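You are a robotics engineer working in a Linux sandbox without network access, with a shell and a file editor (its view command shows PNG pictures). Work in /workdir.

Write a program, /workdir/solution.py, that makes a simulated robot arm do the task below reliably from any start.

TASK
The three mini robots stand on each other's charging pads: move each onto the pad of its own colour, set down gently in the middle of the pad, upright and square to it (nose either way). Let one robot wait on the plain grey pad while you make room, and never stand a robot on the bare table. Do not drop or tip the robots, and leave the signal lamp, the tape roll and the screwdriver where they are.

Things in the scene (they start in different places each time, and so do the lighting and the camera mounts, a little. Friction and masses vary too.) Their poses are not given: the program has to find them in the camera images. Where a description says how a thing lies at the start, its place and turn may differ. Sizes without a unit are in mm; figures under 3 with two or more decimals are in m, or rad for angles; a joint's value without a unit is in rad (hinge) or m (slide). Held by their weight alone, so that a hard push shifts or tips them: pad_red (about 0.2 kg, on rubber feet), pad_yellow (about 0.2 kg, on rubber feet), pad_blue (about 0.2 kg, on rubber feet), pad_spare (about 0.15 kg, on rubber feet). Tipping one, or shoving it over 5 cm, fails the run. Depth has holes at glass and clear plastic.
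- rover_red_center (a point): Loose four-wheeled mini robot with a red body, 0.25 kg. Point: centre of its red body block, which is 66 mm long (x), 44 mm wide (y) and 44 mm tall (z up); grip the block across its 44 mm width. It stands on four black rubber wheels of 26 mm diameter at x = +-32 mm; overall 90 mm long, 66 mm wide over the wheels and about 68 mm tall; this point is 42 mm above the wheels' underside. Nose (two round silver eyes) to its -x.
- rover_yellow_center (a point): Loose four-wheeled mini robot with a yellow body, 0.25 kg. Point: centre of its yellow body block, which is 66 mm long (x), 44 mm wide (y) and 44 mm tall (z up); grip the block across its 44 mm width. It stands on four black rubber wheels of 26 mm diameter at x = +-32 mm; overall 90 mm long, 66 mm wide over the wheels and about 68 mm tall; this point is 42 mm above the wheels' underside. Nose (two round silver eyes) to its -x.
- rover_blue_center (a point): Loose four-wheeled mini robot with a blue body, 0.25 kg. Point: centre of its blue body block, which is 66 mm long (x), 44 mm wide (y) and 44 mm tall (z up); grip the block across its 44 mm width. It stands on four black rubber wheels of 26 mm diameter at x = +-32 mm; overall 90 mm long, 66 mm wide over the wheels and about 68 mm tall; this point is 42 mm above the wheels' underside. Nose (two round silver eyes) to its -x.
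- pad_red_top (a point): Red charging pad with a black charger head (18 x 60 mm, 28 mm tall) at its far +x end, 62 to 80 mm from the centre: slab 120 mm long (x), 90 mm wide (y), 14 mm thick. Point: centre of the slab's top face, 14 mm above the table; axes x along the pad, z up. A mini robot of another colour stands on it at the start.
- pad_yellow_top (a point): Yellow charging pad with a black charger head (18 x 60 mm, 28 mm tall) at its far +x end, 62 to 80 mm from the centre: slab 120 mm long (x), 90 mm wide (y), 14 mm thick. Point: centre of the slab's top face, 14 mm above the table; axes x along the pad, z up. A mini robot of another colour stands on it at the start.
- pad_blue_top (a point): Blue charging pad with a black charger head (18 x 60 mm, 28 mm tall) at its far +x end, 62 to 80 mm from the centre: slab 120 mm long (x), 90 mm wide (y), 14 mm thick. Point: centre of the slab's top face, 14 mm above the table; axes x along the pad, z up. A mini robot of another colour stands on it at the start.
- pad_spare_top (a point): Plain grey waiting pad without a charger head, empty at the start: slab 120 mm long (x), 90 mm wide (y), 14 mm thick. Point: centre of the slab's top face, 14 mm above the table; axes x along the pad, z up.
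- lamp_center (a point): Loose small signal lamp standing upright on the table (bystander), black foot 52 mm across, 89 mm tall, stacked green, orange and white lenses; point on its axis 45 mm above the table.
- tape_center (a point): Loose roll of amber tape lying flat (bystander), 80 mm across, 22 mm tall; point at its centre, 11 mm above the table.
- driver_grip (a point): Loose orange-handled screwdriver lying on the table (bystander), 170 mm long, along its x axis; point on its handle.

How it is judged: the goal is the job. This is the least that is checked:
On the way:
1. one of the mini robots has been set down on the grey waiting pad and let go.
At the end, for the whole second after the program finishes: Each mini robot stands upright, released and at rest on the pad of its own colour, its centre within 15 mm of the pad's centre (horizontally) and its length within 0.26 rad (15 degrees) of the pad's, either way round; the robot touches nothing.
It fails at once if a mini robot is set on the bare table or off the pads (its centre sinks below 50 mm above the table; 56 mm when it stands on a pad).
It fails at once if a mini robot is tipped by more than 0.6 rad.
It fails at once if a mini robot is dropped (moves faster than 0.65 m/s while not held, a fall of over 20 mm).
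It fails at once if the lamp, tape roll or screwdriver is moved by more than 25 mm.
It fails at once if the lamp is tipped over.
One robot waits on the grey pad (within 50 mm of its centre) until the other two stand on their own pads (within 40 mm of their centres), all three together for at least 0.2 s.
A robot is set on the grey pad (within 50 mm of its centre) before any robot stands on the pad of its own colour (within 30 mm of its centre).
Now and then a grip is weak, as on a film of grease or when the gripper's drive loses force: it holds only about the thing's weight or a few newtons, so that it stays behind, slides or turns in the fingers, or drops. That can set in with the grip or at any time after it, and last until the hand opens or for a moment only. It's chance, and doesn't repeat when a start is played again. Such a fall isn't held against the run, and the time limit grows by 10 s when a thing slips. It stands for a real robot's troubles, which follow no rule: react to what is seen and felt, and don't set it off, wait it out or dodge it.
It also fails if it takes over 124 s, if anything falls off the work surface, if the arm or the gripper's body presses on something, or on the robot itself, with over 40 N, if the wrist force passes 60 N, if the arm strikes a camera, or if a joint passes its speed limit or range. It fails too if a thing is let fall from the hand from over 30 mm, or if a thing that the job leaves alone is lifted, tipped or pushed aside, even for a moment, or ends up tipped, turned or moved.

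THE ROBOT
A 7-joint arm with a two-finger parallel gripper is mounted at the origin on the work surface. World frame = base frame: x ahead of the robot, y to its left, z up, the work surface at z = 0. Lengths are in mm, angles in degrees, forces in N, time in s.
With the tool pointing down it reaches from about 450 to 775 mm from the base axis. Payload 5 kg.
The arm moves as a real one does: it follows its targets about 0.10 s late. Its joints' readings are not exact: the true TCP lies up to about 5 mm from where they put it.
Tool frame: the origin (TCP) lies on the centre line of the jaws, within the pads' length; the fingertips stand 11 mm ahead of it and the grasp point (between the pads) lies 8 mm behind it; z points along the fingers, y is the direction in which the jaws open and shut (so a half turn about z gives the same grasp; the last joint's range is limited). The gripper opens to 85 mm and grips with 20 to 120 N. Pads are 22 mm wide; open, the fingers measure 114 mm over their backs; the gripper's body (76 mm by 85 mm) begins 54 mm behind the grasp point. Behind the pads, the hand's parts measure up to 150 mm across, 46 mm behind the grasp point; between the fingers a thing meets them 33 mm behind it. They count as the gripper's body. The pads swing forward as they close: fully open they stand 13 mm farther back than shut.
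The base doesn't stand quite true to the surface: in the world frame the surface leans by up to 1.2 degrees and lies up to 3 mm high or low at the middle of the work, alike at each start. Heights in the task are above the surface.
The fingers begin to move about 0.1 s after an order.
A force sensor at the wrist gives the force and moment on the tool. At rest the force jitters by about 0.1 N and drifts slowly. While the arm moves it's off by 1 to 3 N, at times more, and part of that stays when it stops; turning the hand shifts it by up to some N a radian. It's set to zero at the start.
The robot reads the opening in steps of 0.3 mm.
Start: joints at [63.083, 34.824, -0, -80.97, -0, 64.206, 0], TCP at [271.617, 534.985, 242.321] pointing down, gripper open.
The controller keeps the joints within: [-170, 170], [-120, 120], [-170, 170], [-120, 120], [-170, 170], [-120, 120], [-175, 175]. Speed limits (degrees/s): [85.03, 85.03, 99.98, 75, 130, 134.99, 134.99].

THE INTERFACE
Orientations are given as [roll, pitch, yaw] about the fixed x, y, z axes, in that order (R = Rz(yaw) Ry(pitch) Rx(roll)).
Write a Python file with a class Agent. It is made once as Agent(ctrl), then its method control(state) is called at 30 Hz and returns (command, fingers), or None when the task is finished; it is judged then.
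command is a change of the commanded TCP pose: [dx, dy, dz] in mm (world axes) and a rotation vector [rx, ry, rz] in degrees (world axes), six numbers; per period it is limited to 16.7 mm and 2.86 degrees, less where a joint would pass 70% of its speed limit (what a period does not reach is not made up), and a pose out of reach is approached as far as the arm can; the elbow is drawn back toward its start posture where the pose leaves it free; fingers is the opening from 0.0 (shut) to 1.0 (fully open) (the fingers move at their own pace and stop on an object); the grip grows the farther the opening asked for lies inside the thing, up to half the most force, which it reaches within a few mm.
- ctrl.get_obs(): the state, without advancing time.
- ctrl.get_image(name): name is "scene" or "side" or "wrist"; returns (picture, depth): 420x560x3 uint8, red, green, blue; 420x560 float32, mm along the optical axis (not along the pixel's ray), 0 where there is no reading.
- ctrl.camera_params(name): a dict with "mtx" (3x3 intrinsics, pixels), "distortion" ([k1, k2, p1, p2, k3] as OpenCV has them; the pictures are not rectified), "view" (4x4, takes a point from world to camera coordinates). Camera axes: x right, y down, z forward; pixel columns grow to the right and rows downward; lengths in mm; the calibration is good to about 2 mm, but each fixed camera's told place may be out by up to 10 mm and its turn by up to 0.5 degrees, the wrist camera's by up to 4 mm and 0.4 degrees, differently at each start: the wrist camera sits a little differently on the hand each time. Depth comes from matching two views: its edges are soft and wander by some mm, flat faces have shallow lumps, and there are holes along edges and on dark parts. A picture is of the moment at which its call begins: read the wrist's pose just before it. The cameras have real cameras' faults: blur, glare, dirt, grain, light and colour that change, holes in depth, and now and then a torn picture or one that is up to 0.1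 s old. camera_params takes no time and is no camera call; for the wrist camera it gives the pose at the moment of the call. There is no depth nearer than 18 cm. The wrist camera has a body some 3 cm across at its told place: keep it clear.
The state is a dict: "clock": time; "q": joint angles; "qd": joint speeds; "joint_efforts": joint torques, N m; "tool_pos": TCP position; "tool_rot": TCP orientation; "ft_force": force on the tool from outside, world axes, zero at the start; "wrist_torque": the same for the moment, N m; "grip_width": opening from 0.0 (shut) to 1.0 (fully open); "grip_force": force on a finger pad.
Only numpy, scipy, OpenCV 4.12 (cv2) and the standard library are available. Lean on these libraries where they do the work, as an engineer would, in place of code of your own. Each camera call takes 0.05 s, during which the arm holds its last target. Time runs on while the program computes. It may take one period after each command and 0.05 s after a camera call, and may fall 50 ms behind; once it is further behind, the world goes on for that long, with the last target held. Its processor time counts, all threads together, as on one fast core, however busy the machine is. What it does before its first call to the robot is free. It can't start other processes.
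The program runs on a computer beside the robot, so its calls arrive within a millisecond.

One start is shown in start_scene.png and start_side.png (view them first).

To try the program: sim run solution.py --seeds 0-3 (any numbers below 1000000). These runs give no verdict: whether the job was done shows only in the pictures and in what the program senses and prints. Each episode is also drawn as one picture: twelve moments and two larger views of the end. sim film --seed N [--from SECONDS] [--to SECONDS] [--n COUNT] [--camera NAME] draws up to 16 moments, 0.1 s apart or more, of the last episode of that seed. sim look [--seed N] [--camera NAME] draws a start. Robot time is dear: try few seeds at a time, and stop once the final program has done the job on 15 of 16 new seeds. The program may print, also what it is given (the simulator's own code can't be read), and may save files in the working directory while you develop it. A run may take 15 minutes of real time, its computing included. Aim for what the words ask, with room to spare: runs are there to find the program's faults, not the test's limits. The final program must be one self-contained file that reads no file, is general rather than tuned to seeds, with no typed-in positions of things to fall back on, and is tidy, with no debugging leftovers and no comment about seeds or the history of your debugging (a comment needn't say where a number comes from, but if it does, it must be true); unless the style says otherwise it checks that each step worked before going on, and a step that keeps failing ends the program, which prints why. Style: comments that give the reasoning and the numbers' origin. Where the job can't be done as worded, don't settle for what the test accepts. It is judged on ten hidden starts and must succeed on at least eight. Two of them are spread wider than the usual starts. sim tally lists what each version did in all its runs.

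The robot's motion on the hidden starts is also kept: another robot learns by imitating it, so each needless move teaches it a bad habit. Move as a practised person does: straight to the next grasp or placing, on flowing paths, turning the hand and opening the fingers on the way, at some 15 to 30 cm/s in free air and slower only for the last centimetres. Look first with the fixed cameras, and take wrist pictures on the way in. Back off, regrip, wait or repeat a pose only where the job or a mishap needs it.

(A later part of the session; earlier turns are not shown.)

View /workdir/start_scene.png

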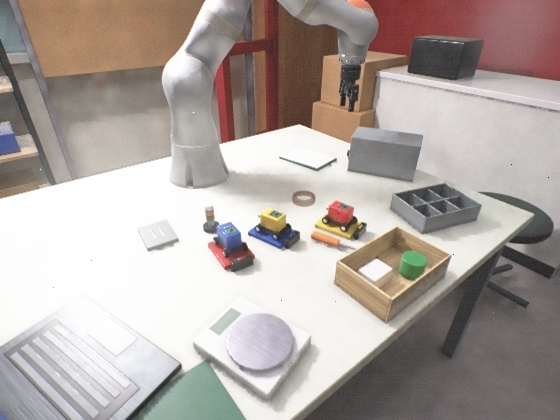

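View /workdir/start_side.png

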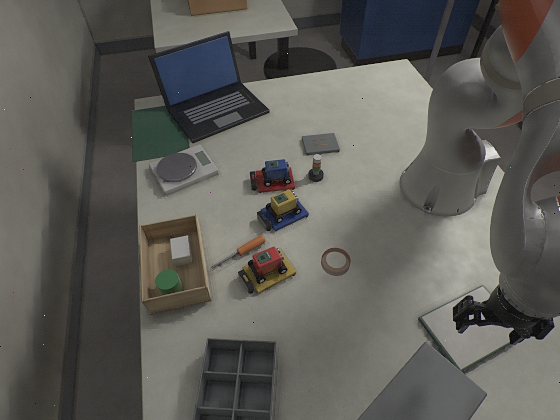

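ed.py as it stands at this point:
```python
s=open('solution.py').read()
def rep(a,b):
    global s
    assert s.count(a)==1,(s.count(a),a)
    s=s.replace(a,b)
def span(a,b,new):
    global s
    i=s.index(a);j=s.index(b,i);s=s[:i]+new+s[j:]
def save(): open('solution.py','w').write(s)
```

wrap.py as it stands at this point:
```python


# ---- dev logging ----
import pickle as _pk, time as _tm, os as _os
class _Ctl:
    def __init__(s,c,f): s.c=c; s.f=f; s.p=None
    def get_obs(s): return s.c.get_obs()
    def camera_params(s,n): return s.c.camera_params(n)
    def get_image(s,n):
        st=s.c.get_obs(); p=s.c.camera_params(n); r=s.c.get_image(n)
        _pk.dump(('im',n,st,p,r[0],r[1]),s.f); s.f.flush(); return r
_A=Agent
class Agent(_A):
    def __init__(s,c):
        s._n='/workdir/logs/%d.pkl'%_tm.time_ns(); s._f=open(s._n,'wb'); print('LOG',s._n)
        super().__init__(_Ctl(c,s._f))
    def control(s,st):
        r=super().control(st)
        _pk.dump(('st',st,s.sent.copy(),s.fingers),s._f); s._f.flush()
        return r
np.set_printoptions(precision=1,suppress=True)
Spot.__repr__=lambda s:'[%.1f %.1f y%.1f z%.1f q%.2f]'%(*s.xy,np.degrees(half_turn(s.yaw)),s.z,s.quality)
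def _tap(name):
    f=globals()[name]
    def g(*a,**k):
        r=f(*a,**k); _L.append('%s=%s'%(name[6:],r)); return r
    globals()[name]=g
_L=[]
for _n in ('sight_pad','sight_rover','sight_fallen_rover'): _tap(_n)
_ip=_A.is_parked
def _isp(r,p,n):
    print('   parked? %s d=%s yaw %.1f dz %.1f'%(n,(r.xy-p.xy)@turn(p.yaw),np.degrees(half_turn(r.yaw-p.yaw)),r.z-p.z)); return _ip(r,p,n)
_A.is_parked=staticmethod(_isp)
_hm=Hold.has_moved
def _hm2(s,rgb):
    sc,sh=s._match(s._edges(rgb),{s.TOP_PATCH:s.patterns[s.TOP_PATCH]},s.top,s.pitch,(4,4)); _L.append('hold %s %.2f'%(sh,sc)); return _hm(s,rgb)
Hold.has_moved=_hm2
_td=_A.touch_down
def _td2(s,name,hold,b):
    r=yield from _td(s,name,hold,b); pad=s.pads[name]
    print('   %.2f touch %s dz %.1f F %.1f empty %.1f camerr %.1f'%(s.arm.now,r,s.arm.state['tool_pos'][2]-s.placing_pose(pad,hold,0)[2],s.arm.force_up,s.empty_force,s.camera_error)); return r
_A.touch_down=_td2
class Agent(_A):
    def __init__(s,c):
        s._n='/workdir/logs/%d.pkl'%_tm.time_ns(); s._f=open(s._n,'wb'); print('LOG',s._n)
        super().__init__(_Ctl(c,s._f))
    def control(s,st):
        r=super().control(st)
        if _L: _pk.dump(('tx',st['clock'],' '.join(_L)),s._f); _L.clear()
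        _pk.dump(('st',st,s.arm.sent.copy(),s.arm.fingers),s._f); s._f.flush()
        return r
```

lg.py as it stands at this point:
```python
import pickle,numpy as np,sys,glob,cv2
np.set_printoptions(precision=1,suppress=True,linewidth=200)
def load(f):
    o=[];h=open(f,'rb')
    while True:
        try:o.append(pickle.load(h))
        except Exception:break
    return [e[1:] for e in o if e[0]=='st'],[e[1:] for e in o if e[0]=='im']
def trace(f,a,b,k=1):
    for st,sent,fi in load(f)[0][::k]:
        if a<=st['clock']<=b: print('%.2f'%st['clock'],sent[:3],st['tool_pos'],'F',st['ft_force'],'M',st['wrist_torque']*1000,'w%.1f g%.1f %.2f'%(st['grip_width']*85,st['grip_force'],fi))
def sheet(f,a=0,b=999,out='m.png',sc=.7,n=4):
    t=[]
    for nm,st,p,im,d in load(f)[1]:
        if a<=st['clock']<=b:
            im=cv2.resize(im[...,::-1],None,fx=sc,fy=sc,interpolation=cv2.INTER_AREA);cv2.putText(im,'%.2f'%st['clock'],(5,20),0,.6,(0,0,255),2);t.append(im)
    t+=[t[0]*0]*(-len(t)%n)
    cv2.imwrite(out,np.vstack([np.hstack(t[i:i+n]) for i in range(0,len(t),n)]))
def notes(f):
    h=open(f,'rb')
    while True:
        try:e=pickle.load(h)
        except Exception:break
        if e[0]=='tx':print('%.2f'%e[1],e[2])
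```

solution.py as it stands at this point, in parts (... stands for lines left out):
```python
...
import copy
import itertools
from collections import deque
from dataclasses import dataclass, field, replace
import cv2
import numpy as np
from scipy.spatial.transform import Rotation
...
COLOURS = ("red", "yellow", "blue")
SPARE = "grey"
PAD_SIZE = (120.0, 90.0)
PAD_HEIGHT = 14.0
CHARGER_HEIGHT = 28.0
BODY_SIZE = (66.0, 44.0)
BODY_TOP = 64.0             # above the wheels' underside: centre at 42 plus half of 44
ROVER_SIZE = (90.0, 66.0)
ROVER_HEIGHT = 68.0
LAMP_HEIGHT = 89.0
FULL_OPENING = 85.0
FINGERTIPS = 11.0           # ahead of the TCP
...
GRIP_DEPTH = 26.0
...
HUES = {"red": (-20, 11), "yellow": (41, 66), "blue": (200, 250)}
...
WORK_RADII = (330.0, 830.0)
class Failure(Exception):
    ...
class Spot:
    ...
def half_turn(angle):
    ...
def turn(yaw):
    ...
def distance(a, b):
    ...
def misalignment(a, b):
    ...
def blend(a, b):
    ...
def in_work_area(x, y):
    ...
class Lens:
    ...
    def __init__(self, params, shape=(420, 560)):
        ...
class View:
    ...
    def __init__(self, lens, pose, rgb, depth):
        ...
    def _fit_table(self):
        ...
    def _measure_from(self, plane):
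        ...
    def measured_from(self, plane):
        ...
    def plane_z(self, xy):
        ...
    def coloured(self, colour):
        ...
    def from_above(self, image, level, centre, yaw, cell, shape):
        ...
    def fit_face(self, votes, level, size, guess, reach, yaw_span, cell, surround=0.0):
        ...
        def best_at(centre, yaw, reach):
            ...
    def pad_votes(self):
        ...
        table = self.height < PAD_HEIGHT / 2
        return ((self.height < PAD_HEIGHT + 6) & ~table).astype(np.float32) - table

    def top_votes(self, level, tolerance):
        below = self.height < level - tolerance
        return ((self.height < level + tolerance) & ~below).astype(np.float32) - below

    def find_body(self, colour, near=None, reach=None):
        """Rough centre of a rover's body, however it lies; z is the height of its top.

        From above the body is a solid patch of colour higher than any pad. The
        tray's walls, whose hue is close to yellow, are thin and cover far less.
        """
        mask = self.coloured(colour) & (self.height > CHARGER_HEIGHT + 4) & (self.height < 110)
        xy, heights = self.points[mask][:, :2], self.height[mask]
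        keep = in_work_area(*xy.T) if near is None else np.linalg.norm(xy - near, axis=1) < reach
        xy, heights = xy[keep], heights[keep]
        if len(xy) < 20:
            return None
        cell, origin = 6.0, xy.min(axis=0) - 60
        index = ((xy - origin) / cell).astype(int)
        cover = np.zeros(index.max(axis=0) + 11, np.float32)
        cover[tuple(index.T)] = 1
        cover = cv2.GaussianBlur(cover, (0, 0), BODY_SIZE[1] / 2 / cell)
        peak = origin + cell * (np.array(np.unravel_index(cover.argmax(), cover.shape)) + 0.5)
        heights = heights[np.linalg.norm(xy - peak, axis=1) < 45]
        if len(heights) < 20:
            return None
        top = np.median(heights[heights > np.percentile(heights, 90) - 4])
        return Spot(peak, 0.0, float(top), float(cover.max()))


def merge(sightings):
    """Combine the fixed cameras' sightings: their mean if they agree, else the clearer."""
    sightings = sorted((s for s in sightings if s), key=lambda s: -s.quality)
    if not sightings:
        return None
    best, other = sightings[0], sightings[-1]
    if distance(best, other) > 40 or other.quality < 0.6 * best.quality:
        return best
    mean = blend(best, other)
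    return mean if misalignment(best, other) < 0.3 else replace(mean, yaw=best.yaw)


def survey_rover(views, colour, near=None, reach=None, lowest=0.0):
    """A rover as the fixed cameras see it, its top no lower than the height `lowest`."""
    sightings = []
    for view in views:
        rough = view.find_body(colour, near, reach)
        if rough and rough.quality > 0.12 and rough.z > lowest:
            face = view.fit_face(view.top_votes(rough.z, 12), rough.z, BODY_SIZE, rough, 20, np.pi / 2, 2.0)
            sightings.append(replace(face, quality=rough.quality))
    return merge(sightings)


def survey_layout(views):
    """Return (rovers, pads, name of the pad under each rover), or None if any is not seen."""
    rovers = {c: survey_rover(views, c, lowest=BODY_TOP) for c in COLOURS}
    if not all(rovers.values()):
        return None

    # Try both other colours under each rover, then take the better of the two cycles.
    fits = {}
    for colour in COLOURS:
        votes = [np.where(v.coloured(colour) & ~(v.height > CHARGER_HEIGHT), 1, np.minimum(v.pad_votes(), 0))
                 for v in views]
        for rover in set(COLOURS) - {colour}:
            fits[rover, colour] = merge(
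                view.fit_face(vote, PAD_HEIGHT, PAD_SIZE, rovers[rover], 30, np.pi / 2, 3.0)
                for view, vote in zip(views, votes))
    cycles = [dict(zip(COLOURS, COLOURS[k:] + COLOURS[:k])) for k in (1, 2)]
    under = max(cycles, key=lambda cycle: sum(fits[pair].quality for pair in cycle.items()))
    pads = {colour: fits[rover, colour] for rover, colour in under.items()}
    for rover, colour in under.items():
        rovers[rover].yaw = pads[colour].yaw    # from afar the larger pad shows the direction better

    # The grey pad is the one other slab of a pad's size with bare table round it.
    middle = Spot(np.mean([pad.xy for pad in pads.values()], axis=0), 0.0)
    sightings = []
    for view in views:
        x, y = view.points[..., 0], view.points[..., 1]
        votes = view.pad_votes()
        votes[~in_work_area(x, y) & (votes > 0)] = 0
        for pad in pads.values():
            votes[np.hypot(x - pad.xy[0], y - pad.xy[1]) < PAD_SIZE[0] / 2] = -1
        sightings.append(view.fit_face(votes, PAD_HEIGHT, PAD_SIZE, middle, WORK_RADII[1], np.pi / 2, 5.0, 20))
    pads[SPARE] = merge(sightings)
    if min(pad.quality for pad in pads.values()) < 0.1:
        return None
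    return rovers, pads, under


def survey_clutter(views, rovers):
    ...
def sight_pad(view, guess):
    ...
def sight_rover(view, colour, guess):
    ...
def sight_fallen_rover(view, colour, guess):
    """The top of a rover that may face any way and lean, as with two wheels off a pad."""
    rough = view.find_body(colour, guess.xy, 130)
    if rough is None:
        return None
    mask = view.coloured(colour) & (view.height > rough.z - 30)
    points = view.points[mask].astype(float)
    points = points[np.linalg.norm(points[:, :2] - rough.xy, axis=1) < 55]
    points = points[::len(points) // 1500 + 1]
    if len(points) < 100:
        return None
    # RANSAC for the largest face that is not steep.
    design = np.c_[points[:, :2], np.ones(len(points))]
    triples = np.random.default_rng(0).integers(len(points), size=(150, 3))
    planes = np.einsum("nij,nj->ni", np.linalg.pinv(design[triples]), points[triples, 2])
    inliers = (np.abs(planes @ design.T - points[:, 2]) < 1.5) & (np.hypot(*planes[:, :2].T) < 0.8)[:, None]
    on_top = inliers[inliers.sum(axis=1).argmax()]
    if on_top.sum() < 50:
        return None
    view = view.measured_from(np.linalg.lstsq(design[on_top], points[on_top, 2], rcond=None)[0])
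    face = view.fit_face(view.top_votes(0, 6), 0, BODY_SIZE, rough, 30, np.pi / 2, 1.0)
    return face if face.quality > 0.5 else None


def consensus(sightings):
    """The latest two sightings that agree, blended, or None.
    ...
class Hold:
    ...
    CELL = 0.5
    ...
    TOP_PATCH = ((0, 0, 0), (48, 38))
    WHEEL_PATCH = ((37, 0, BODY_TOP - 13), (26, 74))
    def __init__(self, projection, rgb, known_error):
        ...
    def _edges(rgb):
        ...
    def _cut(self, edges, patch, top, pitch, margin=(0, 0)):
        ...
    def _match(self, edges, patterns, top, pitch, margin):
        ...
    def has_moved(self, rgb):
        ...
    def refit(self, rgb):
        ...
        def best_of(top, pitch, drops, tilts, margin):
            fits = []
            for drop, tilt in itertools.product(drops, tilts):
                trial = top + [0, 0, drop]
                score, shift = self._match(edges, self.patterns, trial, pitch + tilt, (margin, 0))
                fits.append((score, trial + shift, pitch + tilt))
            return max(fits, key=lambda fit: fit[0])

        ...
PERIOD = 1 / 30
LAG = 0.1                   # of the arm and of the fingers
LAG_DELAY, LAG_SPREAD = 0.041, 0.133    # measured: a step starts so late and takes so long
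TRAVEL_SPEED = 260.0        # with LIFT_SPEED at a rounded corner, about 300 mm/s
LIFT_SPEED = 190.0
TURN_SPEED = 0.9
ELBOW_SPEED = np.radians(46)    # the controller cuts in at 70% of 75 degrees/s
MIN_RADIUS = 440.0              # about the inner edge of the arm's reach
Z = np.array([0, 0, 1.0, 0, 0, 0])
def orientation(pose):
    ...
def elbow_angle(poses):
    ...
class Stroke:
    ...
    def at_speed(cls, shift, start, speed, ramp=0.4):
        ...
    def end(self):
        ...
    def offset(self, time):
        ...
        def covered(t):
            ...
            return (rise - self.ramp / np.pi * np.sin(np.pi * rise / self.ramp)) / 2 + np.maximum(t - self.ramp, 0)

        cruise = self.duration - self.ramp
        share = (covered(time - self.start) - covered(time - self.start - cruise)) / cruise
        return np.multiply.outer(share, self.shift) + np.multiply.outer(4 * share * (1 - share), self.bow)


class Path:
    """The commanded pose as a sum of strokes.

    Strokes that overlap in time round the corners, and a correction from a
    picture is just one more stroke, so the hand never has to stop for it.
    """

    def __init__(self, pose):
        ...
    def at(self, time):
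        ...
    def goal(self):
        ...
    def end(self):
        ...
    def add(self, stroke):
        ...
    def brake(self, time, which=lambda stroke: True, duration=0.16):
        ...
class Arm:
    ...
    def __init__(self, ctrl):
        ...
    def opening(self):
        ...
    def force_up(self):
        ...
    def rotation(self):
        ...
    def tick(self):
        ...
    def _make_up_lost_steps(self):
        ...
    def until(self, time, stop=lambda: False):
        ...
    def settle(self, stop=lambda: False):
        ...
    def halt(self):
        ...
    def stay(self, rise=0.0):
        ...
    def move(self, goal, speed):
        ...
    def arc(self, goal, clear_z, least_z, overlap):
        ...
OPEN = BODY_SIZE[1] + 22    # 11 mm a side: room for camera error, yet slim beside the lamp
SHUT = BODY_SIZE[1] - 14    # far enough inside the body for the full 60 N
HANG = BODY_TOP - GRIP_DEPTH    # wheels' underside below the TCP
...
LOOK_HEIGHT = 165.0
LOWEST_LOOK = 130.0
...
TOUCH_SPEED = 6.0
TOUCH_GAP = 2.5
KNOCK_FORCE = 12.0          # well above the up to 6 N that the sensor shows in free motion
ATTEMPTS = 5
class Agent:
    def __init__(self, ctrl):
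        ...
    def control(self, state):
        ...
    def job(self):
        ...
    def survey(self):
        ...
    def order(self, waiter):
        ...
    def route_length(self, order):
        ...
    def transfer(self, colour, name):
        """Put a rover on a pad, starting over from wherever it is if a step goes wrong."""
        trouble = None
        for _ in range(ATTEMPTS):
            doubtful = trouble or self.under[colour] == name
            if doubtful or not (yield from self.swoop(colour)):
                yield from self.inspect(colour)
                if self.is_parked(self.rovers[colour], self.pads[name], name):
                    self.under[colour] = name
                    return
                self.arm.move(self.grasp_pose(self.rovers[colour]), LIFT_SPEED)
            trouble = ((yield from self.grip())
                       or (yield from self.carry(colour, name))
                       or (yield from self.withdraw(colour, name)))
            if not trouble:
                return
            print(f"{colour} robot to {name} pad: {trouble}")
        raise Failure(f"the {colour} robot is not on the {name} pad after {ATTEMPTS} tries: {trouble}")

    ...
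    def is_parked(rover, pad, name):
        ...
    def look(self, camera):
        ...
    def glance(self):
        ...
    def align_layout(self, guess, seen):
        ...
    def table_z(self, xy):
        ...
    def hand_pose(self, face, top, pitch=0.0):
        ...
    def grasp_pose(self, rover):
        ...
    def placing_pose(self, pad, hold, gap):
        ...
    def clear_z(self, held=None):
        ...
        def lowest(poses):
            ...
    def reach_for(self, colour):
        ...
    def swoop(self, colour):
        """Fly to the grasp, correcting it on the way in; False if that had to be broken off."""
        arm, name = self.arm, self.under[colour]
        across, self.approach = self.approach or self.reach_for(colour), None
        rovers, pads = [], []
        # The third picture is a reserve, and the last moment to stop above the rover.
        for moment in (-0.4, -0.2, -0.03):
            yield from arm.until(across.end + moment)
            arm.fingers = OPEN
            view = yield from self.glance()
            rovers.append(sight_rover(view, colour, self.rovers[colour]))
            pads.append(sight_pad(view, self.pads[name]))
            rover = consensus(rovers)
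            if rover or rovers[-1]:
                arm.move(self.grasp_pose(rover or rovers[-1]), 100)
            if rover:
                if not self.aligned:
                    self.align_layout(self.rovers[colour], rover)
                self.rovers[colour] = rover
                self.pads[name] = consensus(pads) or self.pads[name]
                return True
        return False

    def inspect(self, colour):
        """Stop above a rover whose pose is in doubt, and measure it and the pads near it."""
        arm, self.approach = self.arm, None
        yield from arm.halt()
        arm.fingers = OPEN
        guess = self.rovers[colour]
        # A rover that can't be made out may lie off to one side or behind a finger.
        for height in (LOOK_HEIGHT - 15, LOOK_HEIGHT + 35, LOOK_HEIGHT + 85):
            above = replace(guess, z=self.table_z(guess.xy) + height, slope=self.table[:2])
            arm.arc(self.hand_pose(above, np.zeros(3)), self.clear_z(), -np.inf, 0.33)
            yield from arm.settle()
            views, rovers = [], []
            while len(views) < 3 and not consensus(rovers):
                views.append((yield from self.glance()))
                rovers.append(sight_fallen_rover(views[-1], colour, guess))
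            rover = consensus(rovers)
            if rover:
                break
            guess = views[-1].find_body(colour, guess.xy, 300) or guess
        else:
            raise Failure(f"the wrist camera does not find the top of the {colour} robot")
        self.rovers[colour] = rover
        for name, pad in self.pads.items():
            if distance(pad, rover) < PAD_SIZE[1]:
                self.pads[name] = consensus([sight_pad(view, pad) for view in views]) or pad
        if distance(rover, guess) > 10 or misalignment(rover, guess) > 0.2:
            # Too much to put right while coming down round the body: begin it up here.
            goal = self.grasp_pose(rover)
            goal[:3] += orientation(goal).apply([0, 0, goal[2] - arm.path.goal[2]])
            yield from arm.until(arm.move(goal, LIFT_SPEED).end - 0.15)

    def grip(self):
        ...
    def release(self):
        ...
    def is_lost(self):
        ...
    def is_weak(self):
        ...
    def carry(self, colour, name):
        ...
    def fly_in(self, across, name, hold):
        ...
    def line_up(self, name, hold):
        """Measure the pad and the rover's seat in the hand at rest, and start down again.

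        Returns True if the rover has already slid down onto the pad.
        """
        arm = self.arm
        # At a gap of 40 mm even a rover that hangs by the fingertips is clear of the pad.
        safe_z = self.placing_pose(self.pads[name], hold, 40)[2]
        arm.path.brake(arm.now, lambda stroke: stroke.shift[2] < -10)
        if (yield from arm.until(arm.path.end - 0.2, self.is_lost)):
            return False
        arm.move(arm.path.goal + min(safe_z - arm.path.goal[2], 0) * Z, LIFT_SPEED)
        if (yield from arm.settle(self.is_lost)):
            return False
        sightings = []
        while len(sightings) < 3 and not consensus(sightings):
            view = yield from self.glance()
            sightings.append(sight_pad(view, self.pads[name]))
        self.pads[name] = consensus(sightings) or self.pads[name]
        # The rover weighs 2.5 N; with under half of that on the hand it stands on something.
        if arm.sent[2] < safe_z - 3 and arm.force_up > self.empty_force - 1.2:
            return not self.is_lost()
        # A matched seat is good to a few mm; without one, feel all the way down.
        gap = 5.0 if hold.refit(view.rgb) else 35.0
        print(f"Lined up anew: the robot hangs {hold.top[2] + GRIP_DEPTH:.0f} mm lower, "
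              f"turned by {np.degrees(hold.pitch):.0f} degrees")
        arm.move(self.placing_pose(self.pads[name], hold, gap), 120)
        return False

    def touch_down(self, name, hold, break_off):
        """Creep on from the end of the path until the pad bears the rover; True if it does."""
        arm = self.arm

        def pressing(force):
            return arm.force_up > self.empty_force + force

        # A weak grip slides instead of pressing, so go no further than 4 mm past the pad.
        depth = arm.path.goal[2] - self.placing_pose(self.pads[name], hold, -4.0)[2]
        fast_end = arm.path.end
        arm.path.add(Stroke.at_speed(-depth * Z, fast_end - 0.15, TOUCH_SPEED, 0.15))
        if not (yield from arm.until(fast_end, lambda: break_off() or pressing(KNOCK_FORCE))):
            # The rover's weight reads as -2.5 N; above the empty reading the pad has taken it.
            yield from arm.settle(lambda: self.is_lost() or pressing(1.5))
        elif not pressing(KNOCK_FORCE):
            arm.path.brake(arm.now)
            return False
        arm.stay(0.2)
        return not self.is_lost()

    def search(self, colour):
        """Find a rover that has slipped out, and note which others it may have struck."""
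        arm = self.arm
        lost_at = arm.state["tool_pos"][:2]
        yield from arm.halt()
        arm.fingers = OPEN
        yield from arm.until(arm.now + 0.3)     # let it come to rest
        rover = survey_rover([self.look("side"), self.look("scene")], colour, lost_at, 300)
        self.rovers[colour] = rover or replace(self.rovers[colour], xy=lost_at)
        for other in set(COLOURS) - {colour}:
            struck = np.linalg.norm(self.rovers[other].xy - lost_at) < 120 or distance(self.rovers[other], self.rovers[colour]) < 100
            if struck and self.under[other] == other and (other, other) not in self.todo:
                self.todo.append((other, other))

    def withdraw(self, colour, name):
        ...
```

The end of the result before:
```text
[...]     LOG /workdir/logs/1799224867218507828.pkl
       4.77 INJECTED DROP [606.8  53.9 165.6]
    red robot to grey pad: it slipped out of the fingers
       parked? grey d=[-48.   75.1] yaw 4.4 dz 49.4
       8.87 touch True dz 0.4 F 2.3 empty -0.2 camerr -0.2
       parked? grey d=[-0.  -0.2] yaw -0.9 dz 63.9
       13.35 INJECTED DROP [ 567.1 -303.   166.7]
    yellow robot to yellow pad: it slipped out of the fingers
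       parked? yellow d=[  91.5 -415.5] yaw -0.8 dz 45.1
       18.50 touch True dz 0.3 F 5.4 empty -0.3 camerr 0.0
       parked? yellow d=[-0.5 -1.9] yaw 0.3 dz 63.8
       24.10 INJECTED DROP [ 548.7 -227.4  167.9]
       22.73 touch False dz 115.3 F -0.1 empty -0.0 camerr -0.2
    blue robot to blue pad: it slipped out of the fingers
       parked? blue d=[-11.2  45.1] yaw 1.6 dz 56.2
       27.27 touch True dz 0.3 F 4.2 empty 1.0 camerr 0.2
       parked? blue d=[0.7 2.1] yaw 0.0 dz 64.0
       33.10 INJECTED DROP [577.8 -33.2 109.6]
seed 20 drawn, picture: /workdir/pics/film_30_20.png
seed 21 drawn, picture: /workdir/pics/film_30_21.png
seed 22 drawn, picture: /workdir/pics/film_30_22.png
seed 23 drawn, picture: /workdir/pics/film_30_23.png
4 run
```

```bash
cd /workdir; wc -l solution.py; python3 -c "
from lg import *
notes('logs/1799224867234815513.pkl');sheet('logs/1799224867234815513.pkl',3,16,'m2.png',.9,3)" | cut -c1-150; sim film --seed 20 --from 4.6 --to 10 --n 12 --camera side
```

View /workdir/m2.png

```text
1070 solution.py
1.82 rover=[491.8 231.9 y-5.2 z80.8 q0.76] pad=[493.8 234.0 y1.3 z16.7 q0.30]
2.08 rover=[492.1 230.4 y-4.4 z80.9 q0.73] pad=[493.8 234.0 y1.1 z16.7 q0.30]
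7.88 fallen_rover=[529.0 -50.7 y-61.4 z50.0 q0.80]
7.96 fallen_rover=[528.7 -50.5 y-59.1 z50.0 q0.82]
10.94 fallen_rover=[532.5 -48.1 y-61.9 z50.0 q0.83]
11.03 fallen_rover=[532.4 -48.3 y-62.5 z49.8 q0.82]
13.07 fallen_rover=None
13.16 fallen_rover=None
13.24 fallen_rover=None
15.06 fallen_rover=None
15.14 fallen_rover=None
15.22 fallen_rover=None
16.04 fallen_rover=None
16.12 fallen_rover=None
16.21 fallen_rover=None
picture: /workdir/pics/part_0_20.png
```

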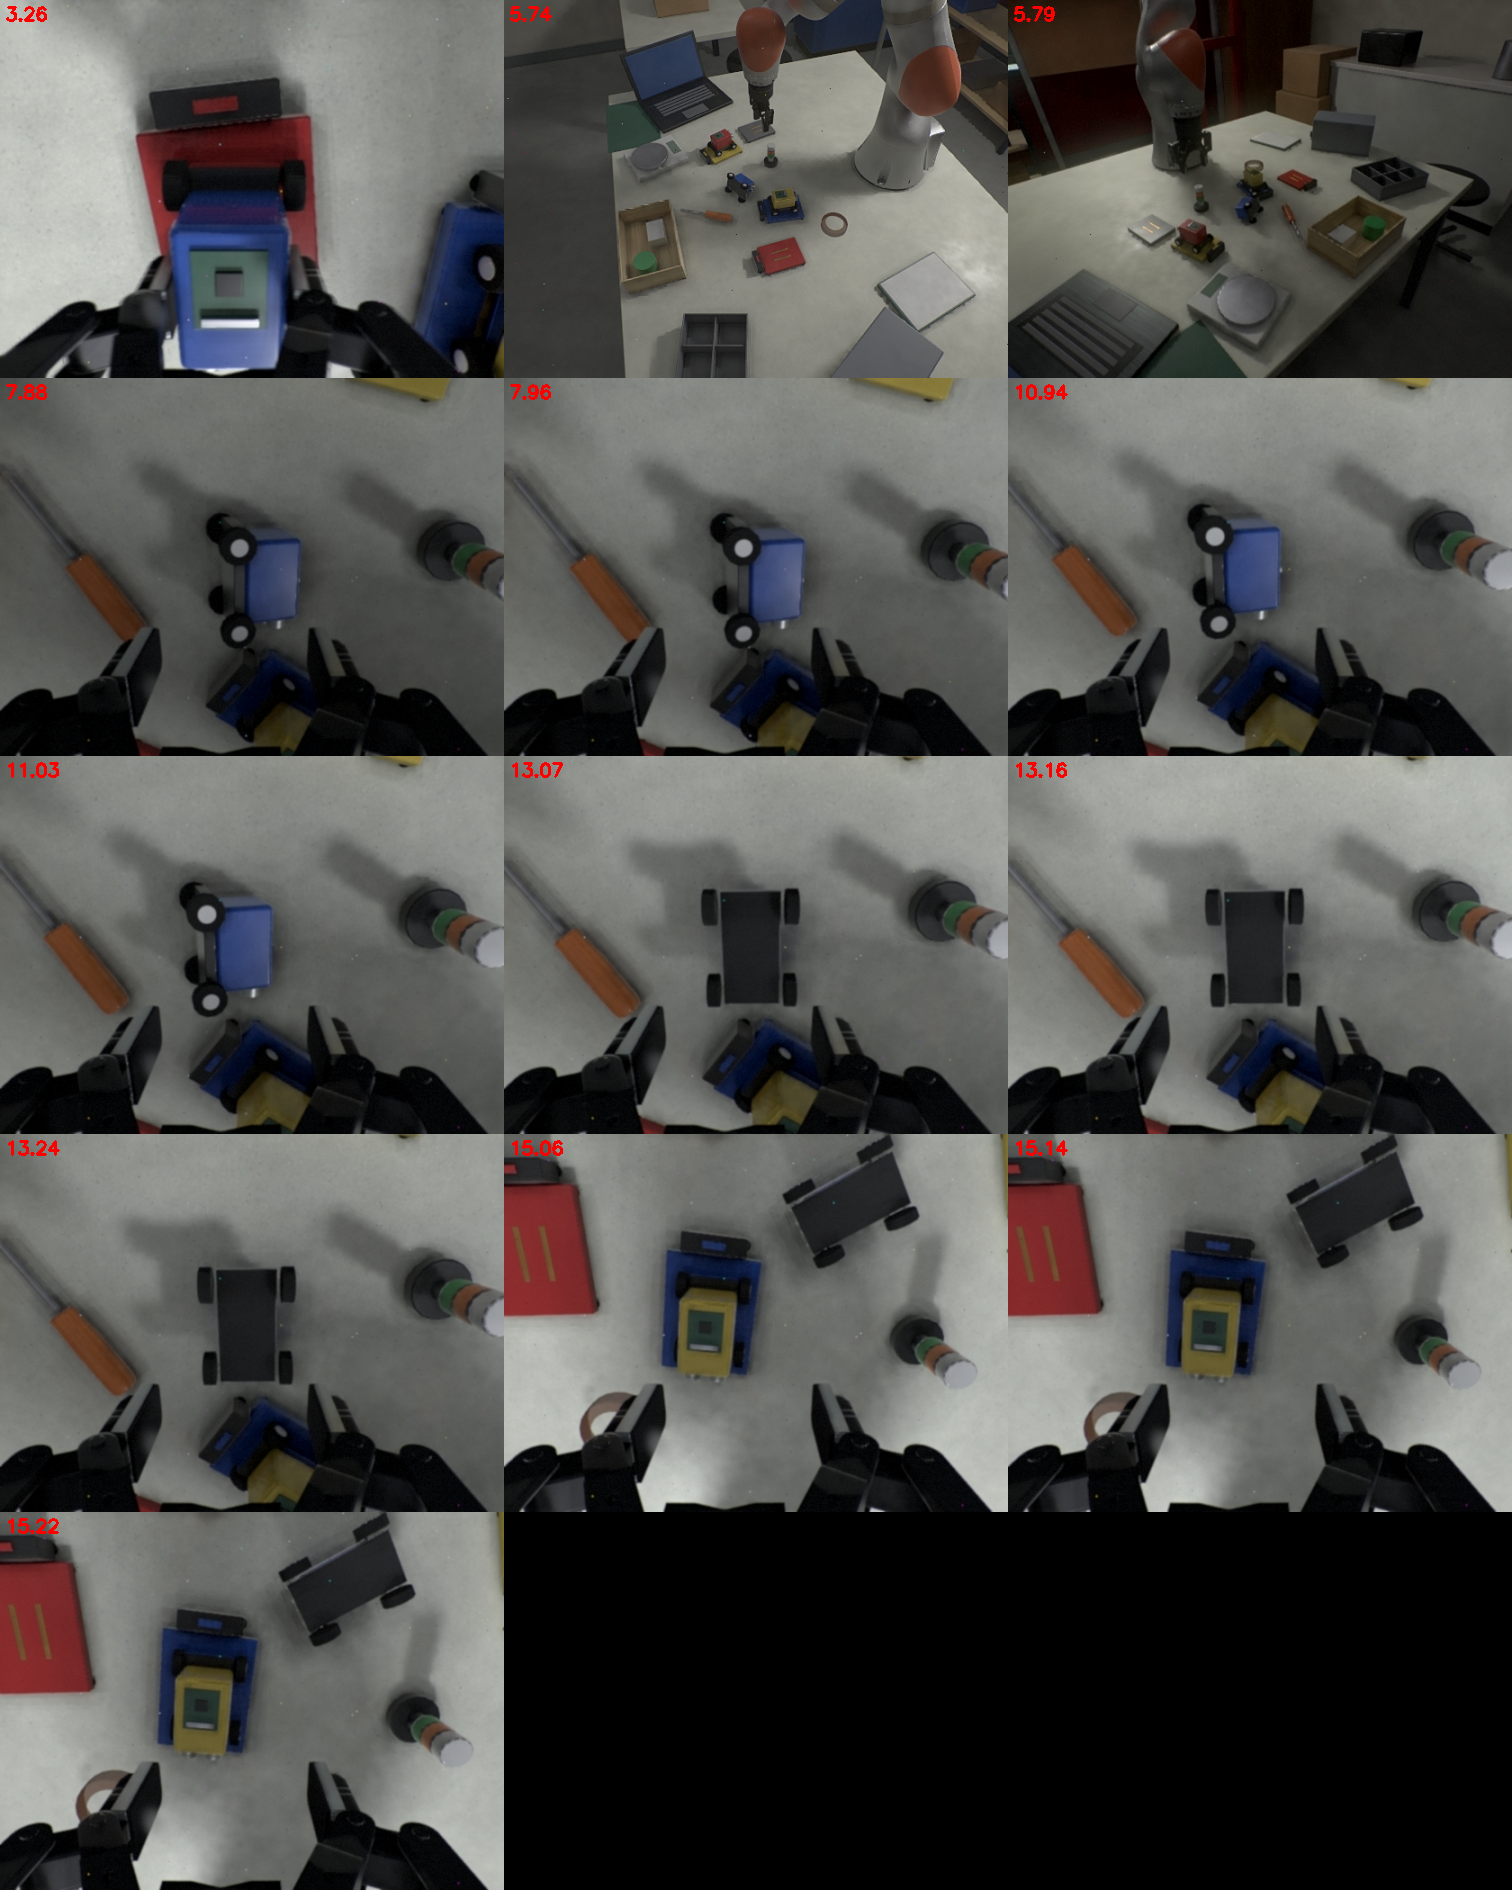

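```bash
cd /workdir; mv logs/* old/; cat > t6.py <<'E'
from lg import *
from solution import *
def starts():
    for f in sorted(glob.glob('data/g*.pkl')):
        d=pickle.load(open(f,'rb'));yield [View(Lens(d[c][0][0]),d[c][0][0]['view'],*d[c][0][1:]) for c in ('side','scene')]
    for f in sorted(glob.glob('old/*'))[6:]+sorted(glob.glob('logs/*')):
        yield [View(Lens(p),p['view'],im,d) for n,st,p,im,d in load(f)[1][:2]]
if __name__=='__main__':
  for vs in starts():
    r,p,u=survey_layout(vs);o=''
    for v in vs:
        for c in COLOURS:
            a=v.find_body(c);w=copy.copy(v);w.height=v.height.copy();w.height[np.linalg.norm(v.points[...,:2]-r[c].xy,axis=2)<70]=0;b=w.find_body(c)
            fq=lambda a:v.fit_face(v.top_votes(a.z,12),a.z,BODY_SIZE,a,20,np.pi/2,2.).quality
            o+=' %s %s/%s'%(c[0],'%.2f,%.2f'%(a.quality,fq(a)) if a else '-','%.2f,%.2f,h%d'%(b.quality,fq(b),b.z) if b and b.quality>.1 else '-')
        x,y=v.points[...,0],v.points[...,1];votes=v.pad_votes();votes[~in_work_area(x,y)&(votes>0)]=0
        for c in COLOURS: votes[np.hypot(x-p[c].xy[0],y-p[c].xy[1])<60]=-1
        m=Spot(np.array([550,0.]),0);a=v.fit_face(votes,14,PAD_SIZE,m,830,np.pi/2,5.,20)
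        votes[np.hypot(x-p[SPARE].xy[0],y-p[SPARE].xy[1])<80]=-1;b=v.fit_face(votes,14,PAD_SIZE,m,830,np.pi/2,5.,20)
        o+=' S %.2f/%.2f@%s |'%(a.quality,b.quality,b.xy.round())
    print(o)
E
python3 t6.py; cat > t7.py <<'E'
from lg import *
from solution import *
for f in sorted(glob.glob('old/*'))[-4:]:
  for n,st,p,im,d in load(f)[1]:
    if n=='wrist' and st['grip_force']<1 and np.abs(st['qd']).max()<3:
        v=View(Lens(p),p['view'],im,d)
        for c in COLOURS:
            a=sight_fallen_rover(v,c,Spot(st['tool_pos'][:2],0))
            if a and np.linalg.norm(a.xy-st['tool_pos'][:2])<50:
                w=v.measured_from(np.r_[a.slope,a.z-a.slope@a.xy]);print('%.2f'%st['clock'],c,'%.2f q%.2f slope %.2f'%(w.from_above(v.coloured(c).astype('f'),0,a.xy,a.yaw,1.,(56,36))[0].mean(),a.quality,np.hypot(*a.slope)))
E
python3 t7.py | awk 'NR%2'
```

```text
 r 0.45,0.70/- y 0.53,0.63/- b 0.51,0.82/- S 0.60/0.21@[ 492. -539.] | r -/- y 0.46,0.88/0.15,0.77,h77 b 0.57,0.72/- S 0.67/0.26@[103. 409.] |
 r 0.46,0.63/- y 0.51,0.74/- b 0.52,0.73/- S 0.63/0.30@[ 493. -526.] | r 0.33,0.75/0.14,0.69,h34 y 0.40,0.70/- b 0.46,0.83/- S 0.64/0.23@[ 479. -535.] |
 r 0.40,0.65/- y 0.45,0.73/- b 0.57,0.87/- S 0.66/0.28@[ 470. -554.] | r 0.53,0.68/- y 0.42,0.61/- b 0.56,0.76/- S 0.66/0.22@[ 478. -532.] |
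 r 0.50,0.74/- y 0.42,0.62/0.37,0.03,h62 b 0.48,0.71/0.14,0.50,h33 S 0.66/0.22@[ 486. -515.] | r 0.40,0.95/- y 0.42,0.88/0.30,0.25,h66 b 0.54,0.89/- S 0.47/0.23@[ 488. -541.] |
 r 0.48,0.77/0.15,0.19,h52 y 0.35,0.54/- b 0.52,0.69/- S 0.63/0.26@[ 507. -523.] | r 0.22,0.72/- y 0.49,0.84/- b 0.45,0.82/- S 0.51/0.26@[ 482. -562.] |
 r 0.46,0.73/- y 0.46,0.61/- b 0.53,0.68/- S 0.67/0.22@[204. 428.] | r 0.53,0.84/- y 0.31,0.76/- b 0.58,0.84/- S 0.54/0.21@[384. 560.] |
 r 0.49,0.77/- y 0.52,0.65/0.32,-0.14,h61 b 0.33,0.70/- S 0.65/0.22@[ 669. -467.] | r 0.41,0.91/- y 0.50,0.85/0.31,0.19,h68 b 0.38,0.67/- S 0.70/0.28@[185. 485.] |
 r 0.41,0.75/- y 0.51,0.74/- b 0.46,0.69/- S 0.36/0.22@[ 455. -513.] | r 0.46,0.85/- y 0.51,0.67/- b 0.48,0.77/- S 0.71/0.23@[240. 410.] |
 r 0.49,0.82/- y 0.45,0.68/- b 0.50,0.51/- S 0.71/0.24@[ 496. -538.] | r 0.26,0.73/- y 0.49,0.85/- b 0.58,0.66/- S 0.59/0.26@[136. 389.] |
 r 0.54,0.81/- y 0.39,0.65/- b 0.50,0.68/- S 0.67/0.24@[ 694. -453.] | r 0.38,0.87/- y 0.22,0.89/- b 0.58,0.82/- S 0.33/0.26@[237. 459.] |
 r 0.46,0.73/- y 0.54,0.77/- b 0.48,0.69/- S 0.61/0.28@[ 488. -545.] | r 0.31,0.93/- y 0.36,0.75/0.15,0.37,h65 b 0.55,0.77/- S 0.70/0.27@[239. 427.] |
 r 0.46,0.66/- y 0.48,0.46/- b 0.51,0.58/- S 0.57/0.31@[ 482. -544.] | r 0.49,0.76/- y 0.48,0.87/- b 0.55,0.87/- S 0.66/0.26@[497. 578.] |
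 r 0.45,0.78/- y 0.53,0.70/- b 0.41,0.67/- S 0.63/0.29@[ 484. -531.] | r 0.34,0.81/- y 0.44,0.85/- b 0.57,0.68/- S 0.53/0.24@[232. 429.] |
 r 0.27,0.69/- y 0.49,0.67/- b 0.36,0.66/- S 0.63/0.28@[ 469. -544.] | r 0.39,0.80/- y 0.39,0.90/- b 0.42,0.79/- S 0.52/0.23@[ 479. -553.] |
 r 0.48,0.73/- y 0.54,0.72/- b 0.58,0.83/- S 0.67/0.21@[ 485. -536.] | r 0.32,0.70/- y 0.23,0.20/0.23,0.20,h63 b 0.22,0.92/- S 0.71/0.22@[209. 405.] |
 r 0.50,0.64/- y 0.43,0.76/- b 0.50,0.73/- S 0.63/0.25@[ 496. -565.] | r 0.35,0.90/- y 0.38,0.52/0.21,0.35,h64 b 0.33,0.89/- S 0.58/0.30@[190. 504.] |
 r 0.54,0.77/- y 0.39,0.62/- b 0.55,0.82/- S 0.60/0.25@[ 502. -535.] | r 0.13,0.89/- y 0.42,0.72/- b -/- S 0.65/0.23@[ 479. -537.] |
 r 0.45,0.57/- y 0.46,0.83/- b 0.57,0.77/- S 0.63/0.20@[227. 434.] | r 0.43,0.83/- y 0.54,0.80/0.14,-0.02,h64 b 0.49,0.86/- S 0.57/0.22@[501. 605.] |
 r 0.47,0.60/- y 0.45,0.47/0.20,-0.01,h61 b 0.58,0.63/- S 0.68/0.19@[ 498. -526.] | r 0.42,0.82/- y 0.51,0.81/0.36,0.57,h63 b 0.54,0.71/- S 0.72/0.21@[ 484. -533.] |
 r 0.44,0.66/- y 0.38,0.70/0.19,0.06,h63 b 0.52,0.74/- S 0.37/0.22@[ 490. -512.] | r 0.31,0.88/- y 0.26,-0.12/0.31,-0.11,h63 b 0.63,0.83/- S 0.52/0.22@[234. 409.] |
 r 0.44,0.57/- y 0.44,0.64/- b 0.57,0.75/- S 0.70/0.25@[ 481. -537.] | r 0.34,0.84/- y 0.44,0.51/0.18,0.59,h63 b 0.47,0.83/- S 0.60/0.26@[244. 457.] |
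 r 0.48,0.80/- y 0.47,0.66/- b 0.63,0.69/- S 0.63/0.27@[ 490. -551.] | r 0.38,0.86/- y 0.59,0.82/- b 0.53,0.82/- S 0.65/0.23@[ 490. -538.] |
6.47 red 0.52 q0.75 slope 0.01
14.85 yellow 0.51 q0.75 slope 0.02
25.68 blue 0.58 q0.72 slope 0.25
6.53 red 0.53 q0.75 slope 0.02
18.25 yellow 0.34 q0.70 slope 0.26
26.30 blue 0.56 q0.75 slope 0.02
30.08 blue 0.57 q0.72 slope 0.25
6.97 yellow 0.53 q0.74 slope 0.01
15.83 blue 0.60 q0.72 slope 0.32
25.10 red 0.55 q0.71 slope 0.24
7.96 blue 0.94 q0.82 slope 0.30
15.06 yellow 0.55 q0.77 slope 0.02
15.22 yellow 0.55 q0.76 slope 0.02
16.12 yellow 0.55 q0.68 slope 0.01
```

```bash
cd /workdir; python3 - <<'E'
from ed import *
span("    def find_body(self","def merge(",'''    def find_bodies(self, colour, near=None, reach=None):
        """Yield up to three places where a rover's body may be, however it lies, best first.

        From above a body is a solid patch of colour higher than any pad. The
        Spots are rough, and their z is the height of the patch's top.
        """
        mask = self.coloured(colour) & (self.height > CHARGER_HEIGHT + 4) & (self.height < 110)
        xy, heights = self.points[mask][:, :2], self.height[mask]
        keep = in_work_area(*xy.T) if near is None else np.linalg.norm(xy - near, axis=1) < reach
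        for _ in range(3):
            xy, heights = xy[keep], heights[keep]
            if len(xy) < 20:
                return
            cell, origin = 6.0, xy.min(axis=0) - 60
            index = ((xy - origin) / cell).astype(int)
            cover = np.zeros(index.max(axis=0) + 11, np.float32)
            cover[tuple(index.T)] = 1
            cover = cv2.GaussianBlur(cover, (0, 0), BODY_SIZE[1] / 2 / cell)
            peak = origin + cell * (np.array(np.unravel_index(cover.argmax(), cover.shape)) + 0.5)
            away = np.linalg.norm(xy - peak, axis=1)
            own, keep = heights[away < 45], away > 70
            if cover.max() < 0.12 or len(own) < 20:     # a body covers 0.2 to 0.6
                return
            top = np.median(own[own > np.percentile(own, 90) - 4])
            yield Spot(peak, 0.0, float(top), float(cover.max()))

    def find_body(self, colour, near, reach):
        return next(self.find_bodies(colour, near, reach), None)


''')
span("def survey_rover(","def survey_layout",'''def survey_rover(views, colour, near=None, reach=None, height=None):
    """A rover as the fixed cameras see it; `height` is that of its top, if known.

    Some light makes the wooden tray pass for yellow, but its thin walls offer no
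    solid top, so each place is rated by its colour and its shape together.
    """
    sightings = []
    for view in views:
        faces = []
        for rough in view.find_bodies(colour, near, reach):
            level = height or rough.z
            face = view.fit_face(view.top_votes(level, 12), level, BODY_SIZE, rough, 20, np.pi / 2, 2.0)
            if face.quality > 0.15:
                faces.append(replace(face, quality=face.quality * rough.quality))
        sightings.append(max(faces, key=lambda face: face.quality, default=None))
    return merge(sightings)


''')
rep("lowest=BODY_TOP)","height=PAD_HEIGHT + BODY_TOP)")
rep('''    face = view.fit_face(view.top_votes(0, 6), 0, BODY_SIZE, rough, 30, np.pi / 2, 1.0)
    return face if face.quality > 0.5 else None
''','''    face = view.fit_face(view.top_votes(0, 6), 0, BODY_SIZE, rough, 30, np.pi / 2, 1.0)
    # The body's side is as large as its top, but all paint (measured 0.94), while
    # the circuit board leaves the top at most 0.6 painted.
    paint, _ = view.from_above(view.coloured(colour).astype(np.float32), 0, face.xy, face.yaw, 1.0, (56, 36))
    return face if face.quality > 0.5 and paint.mean() < 0.78 else None
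''')
rep('''f"the wrist camera does not find the top of the {colour} robot")''','''f"the top of the {colour} robot is not to be seen; it may lie on its side or back")''')
rep("(margin, 0))\n                fits","(margin, 1))\n                fits")
rep('''                self.pads[name] = consensus(pads) or self.pads[name]
                return True
        return False
''','''                self.pads[name] = consensus(pads) or self.pads[name]
                self.hold_back_descent(rover)
                return True
        return False

    def hold_back_descent(self, rover):
        """After a large late correction, keep the fingertips above the rover until it is made."""
        path, now = self.arm.path, self.arm.now
        goal = path.goal
        poses = path.at(np.linspace(now, path.end, 30))
        beside = poses[poses[:, 2] < rover.z + FINGERTIPS] - goal
        # Of the 11 mm beside each finger, the camera's error may take 4.
        if np.any(np.hypot(beside[:, 0], beside[:, 1]) + np.abs(beside[:, 5]) * BODY_SIZE[0] / 2 > 6):
            path.brake(now, descends)
            path.add(Stroke.at_speed(goal - path.goal, path.end - 0.2, LIFT_SPEED))
''')
rep("lambda stroke: stroke.shift[2] < -10)","descends)")
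rep('''class Path:''','''def descends(stroke):
    """Tells the stroke down from the small corrections added to it."""
    return stroke.shift[2] < -10 and not stroke.shift[:2].any()


class Path:''')
span("        # A weak grip slides instead","    def search(self",'''        # Were the pad not there, 5 mm further would still keep the rover well off the table.
        depth = arm.path.goal[2] - self.placing_pose(self.pads[name], hold, -5.0)[2]
        fast_end = arm.path.end
        arm.path.add(Stroke.at_speed(-depth * Z, fast_end - 0.15, TOUCH_SPEED, 0.15))
        if not (yield from arm.until(fast_end, lambda: break_off() or pressing(KNOCK_FORCE))):
            # The rover's weight reads as -2.5 N; above the empty reading the pad has taken it.
            felt = yield from arm.settle(lambda: self.is_lost() or pressing(1.5))
            # A weak grip slides instead of pressing, but the weight is off the hand all the same.
            if not felt and not pressing(-1.2):
                raise Failure(f"the {name} pad is not felt under the robot")
        elif not pressing(KNOCK_FORCE):
            arm.path.brake(arm.now)
            return False
        arm.stay(0.2)
        return not self.is_lost()

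''')
rep("self.arm.move(self.grasp_pose(self.rovers[colour]), LIFT_SPEED)","self.arm.move(self.grasp_pose(self.rovers[colour]), 150)")
save()
w=open('wrap.py').read().replace("_pk.dump(('im',n,st,p,r[0],r[1]),s.f); s.f.flush(); return r","(s.f.tell()<55e6) and _pk.dump(('im',n,st,p,r[0],r[1].astype(np.float16)),s.f); s.f.flush(); return r")
w+='''
_hb=_A.hold_back_descent
def _hb2(s,r):
    e=s.arm.path.end;_hb(s,r)
    if s.arm.path.end!=e: print('   held back')
_A.hold_back_descent=_hb2
_in=_A.inspect
def _in2(s,c): print('   inspect',c); return _in(s,c)
_A.inspect=_in2
'''
open('wrap.py','w').write(w)
l=open('lg.py').read().replace("[e[1:] for e in o if e[0]=='im']","[e[1:5]+(e[5].astype('f'),) for e in o if e[0]=='im']");open('lg.py','w').write(l)
E
cat > t8.py <<'E'
from t6 import *
import time
for vs in starts():
    t=time.time();r,p,u=survey_layout(vs);t=time.time()-t;o=[]
    for v in vs:
        for c in COLOURS:
            a=survey_rover([v],c,height=78);o.append('%.2f/%d'%(a.quality,distance(a,r[c])) if a else '-')
    print('%.2f'%t,*o,[round(distance(r[c],p[u[c]])) for c in COLOURS])
E
python3 t8.py
```

```text
0.17 0.33/0 0.34/9 0.40/11 - 0.39/9 0.42/11 [3, 5, 5]
0.17 0.28/8 0.31/6 0.47/8 0.23/8 0.31/6 0.38/8 [3, 5, 3]
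0.17 0.19/15 0.30/9 0.49/8 0.38/0 0.19/9 0.41/8 [11, 6, 8]
0.18 0.31/11 0.25/12 0.29/13 0.37/11 0.36/12 0.48/13 [4, 5, 2]
0.17 0.31/0 0.14/18 0.36/7 0.15/23 0.41/0 0.40/7 [3, 19, 12]
0.17 0.30/7 0.20/3 0.36/6 0.44/7 0.24/3 0.51/6 [6, 5, 6]
0.17 0.38/8 0.30/13 0.23/8 0.37/8 0.32/13 0.24/8 [7, 4, 5]
0.17 0.27/14 0.37/14 0.32/12 0.40/14 0.27/14 0.38/12 [2, 16, 23]
0.17 0.39/0 0.28/15 0.29/14 0.17/33 0.40/15 0.31/14 [4, 3, 5]
0.17 0.42/7 0.29/11 0.27/21 0.34/7 0.19/11 0.49/0 [19, 6, 5]
0.17 0.34/5 0.38/8 0.28/7 0.26/5 0.27/8 0.42/7 [9, 6, 2]
0.17 0.28/14 0.19/27 0.28/15 0.38/14 0.40/0 0.43/15 [3, 10, 3]
0.17 0.30/7 0.33/8 0.24/3 0.26/7 0.36/8 0.40/3 [7, 4, 9]
0.17 0.20/14 0.32/12 0.24/12 0.31/14 0.35/12 0.32/12 [13, 6, 8]
0.17 0.32/10 0.37/0 0.45/0 0.22/10 0.17/19 0.19/20 [15, 6, 4]
0.17 0.34/5 0.27/6 0.31/4 0.29/5 0.20/6 0.28/4 [9, 2, 11]
0.17 0.41/0 0.25/4 0.43/0 0.10/11 0.30/4 - [9, 4, 4]
0.17 0.21/10 0.30/8 0.41/10 0.35/10 0.43/8 0.42/10 [9, 3, 5]
0.18 0.27/6 0.22/13 0.40/4 0.33/6 0.40/0 0.40/4 [4, 1, 5]
0.18 0.31/14 0.28/0 0.31/25 0.23/14 - 0.54/0 [11, 7, 22]
0.17 0.24/11 0.23/10 0.34/9 0.24/11 0.21/10 0.36/9 [7, 7, 9]
0.17 0.31/11 0.32/6 0.45/9 0.31/11 0.51/6 0.44/9 [8, 4, 12]
```

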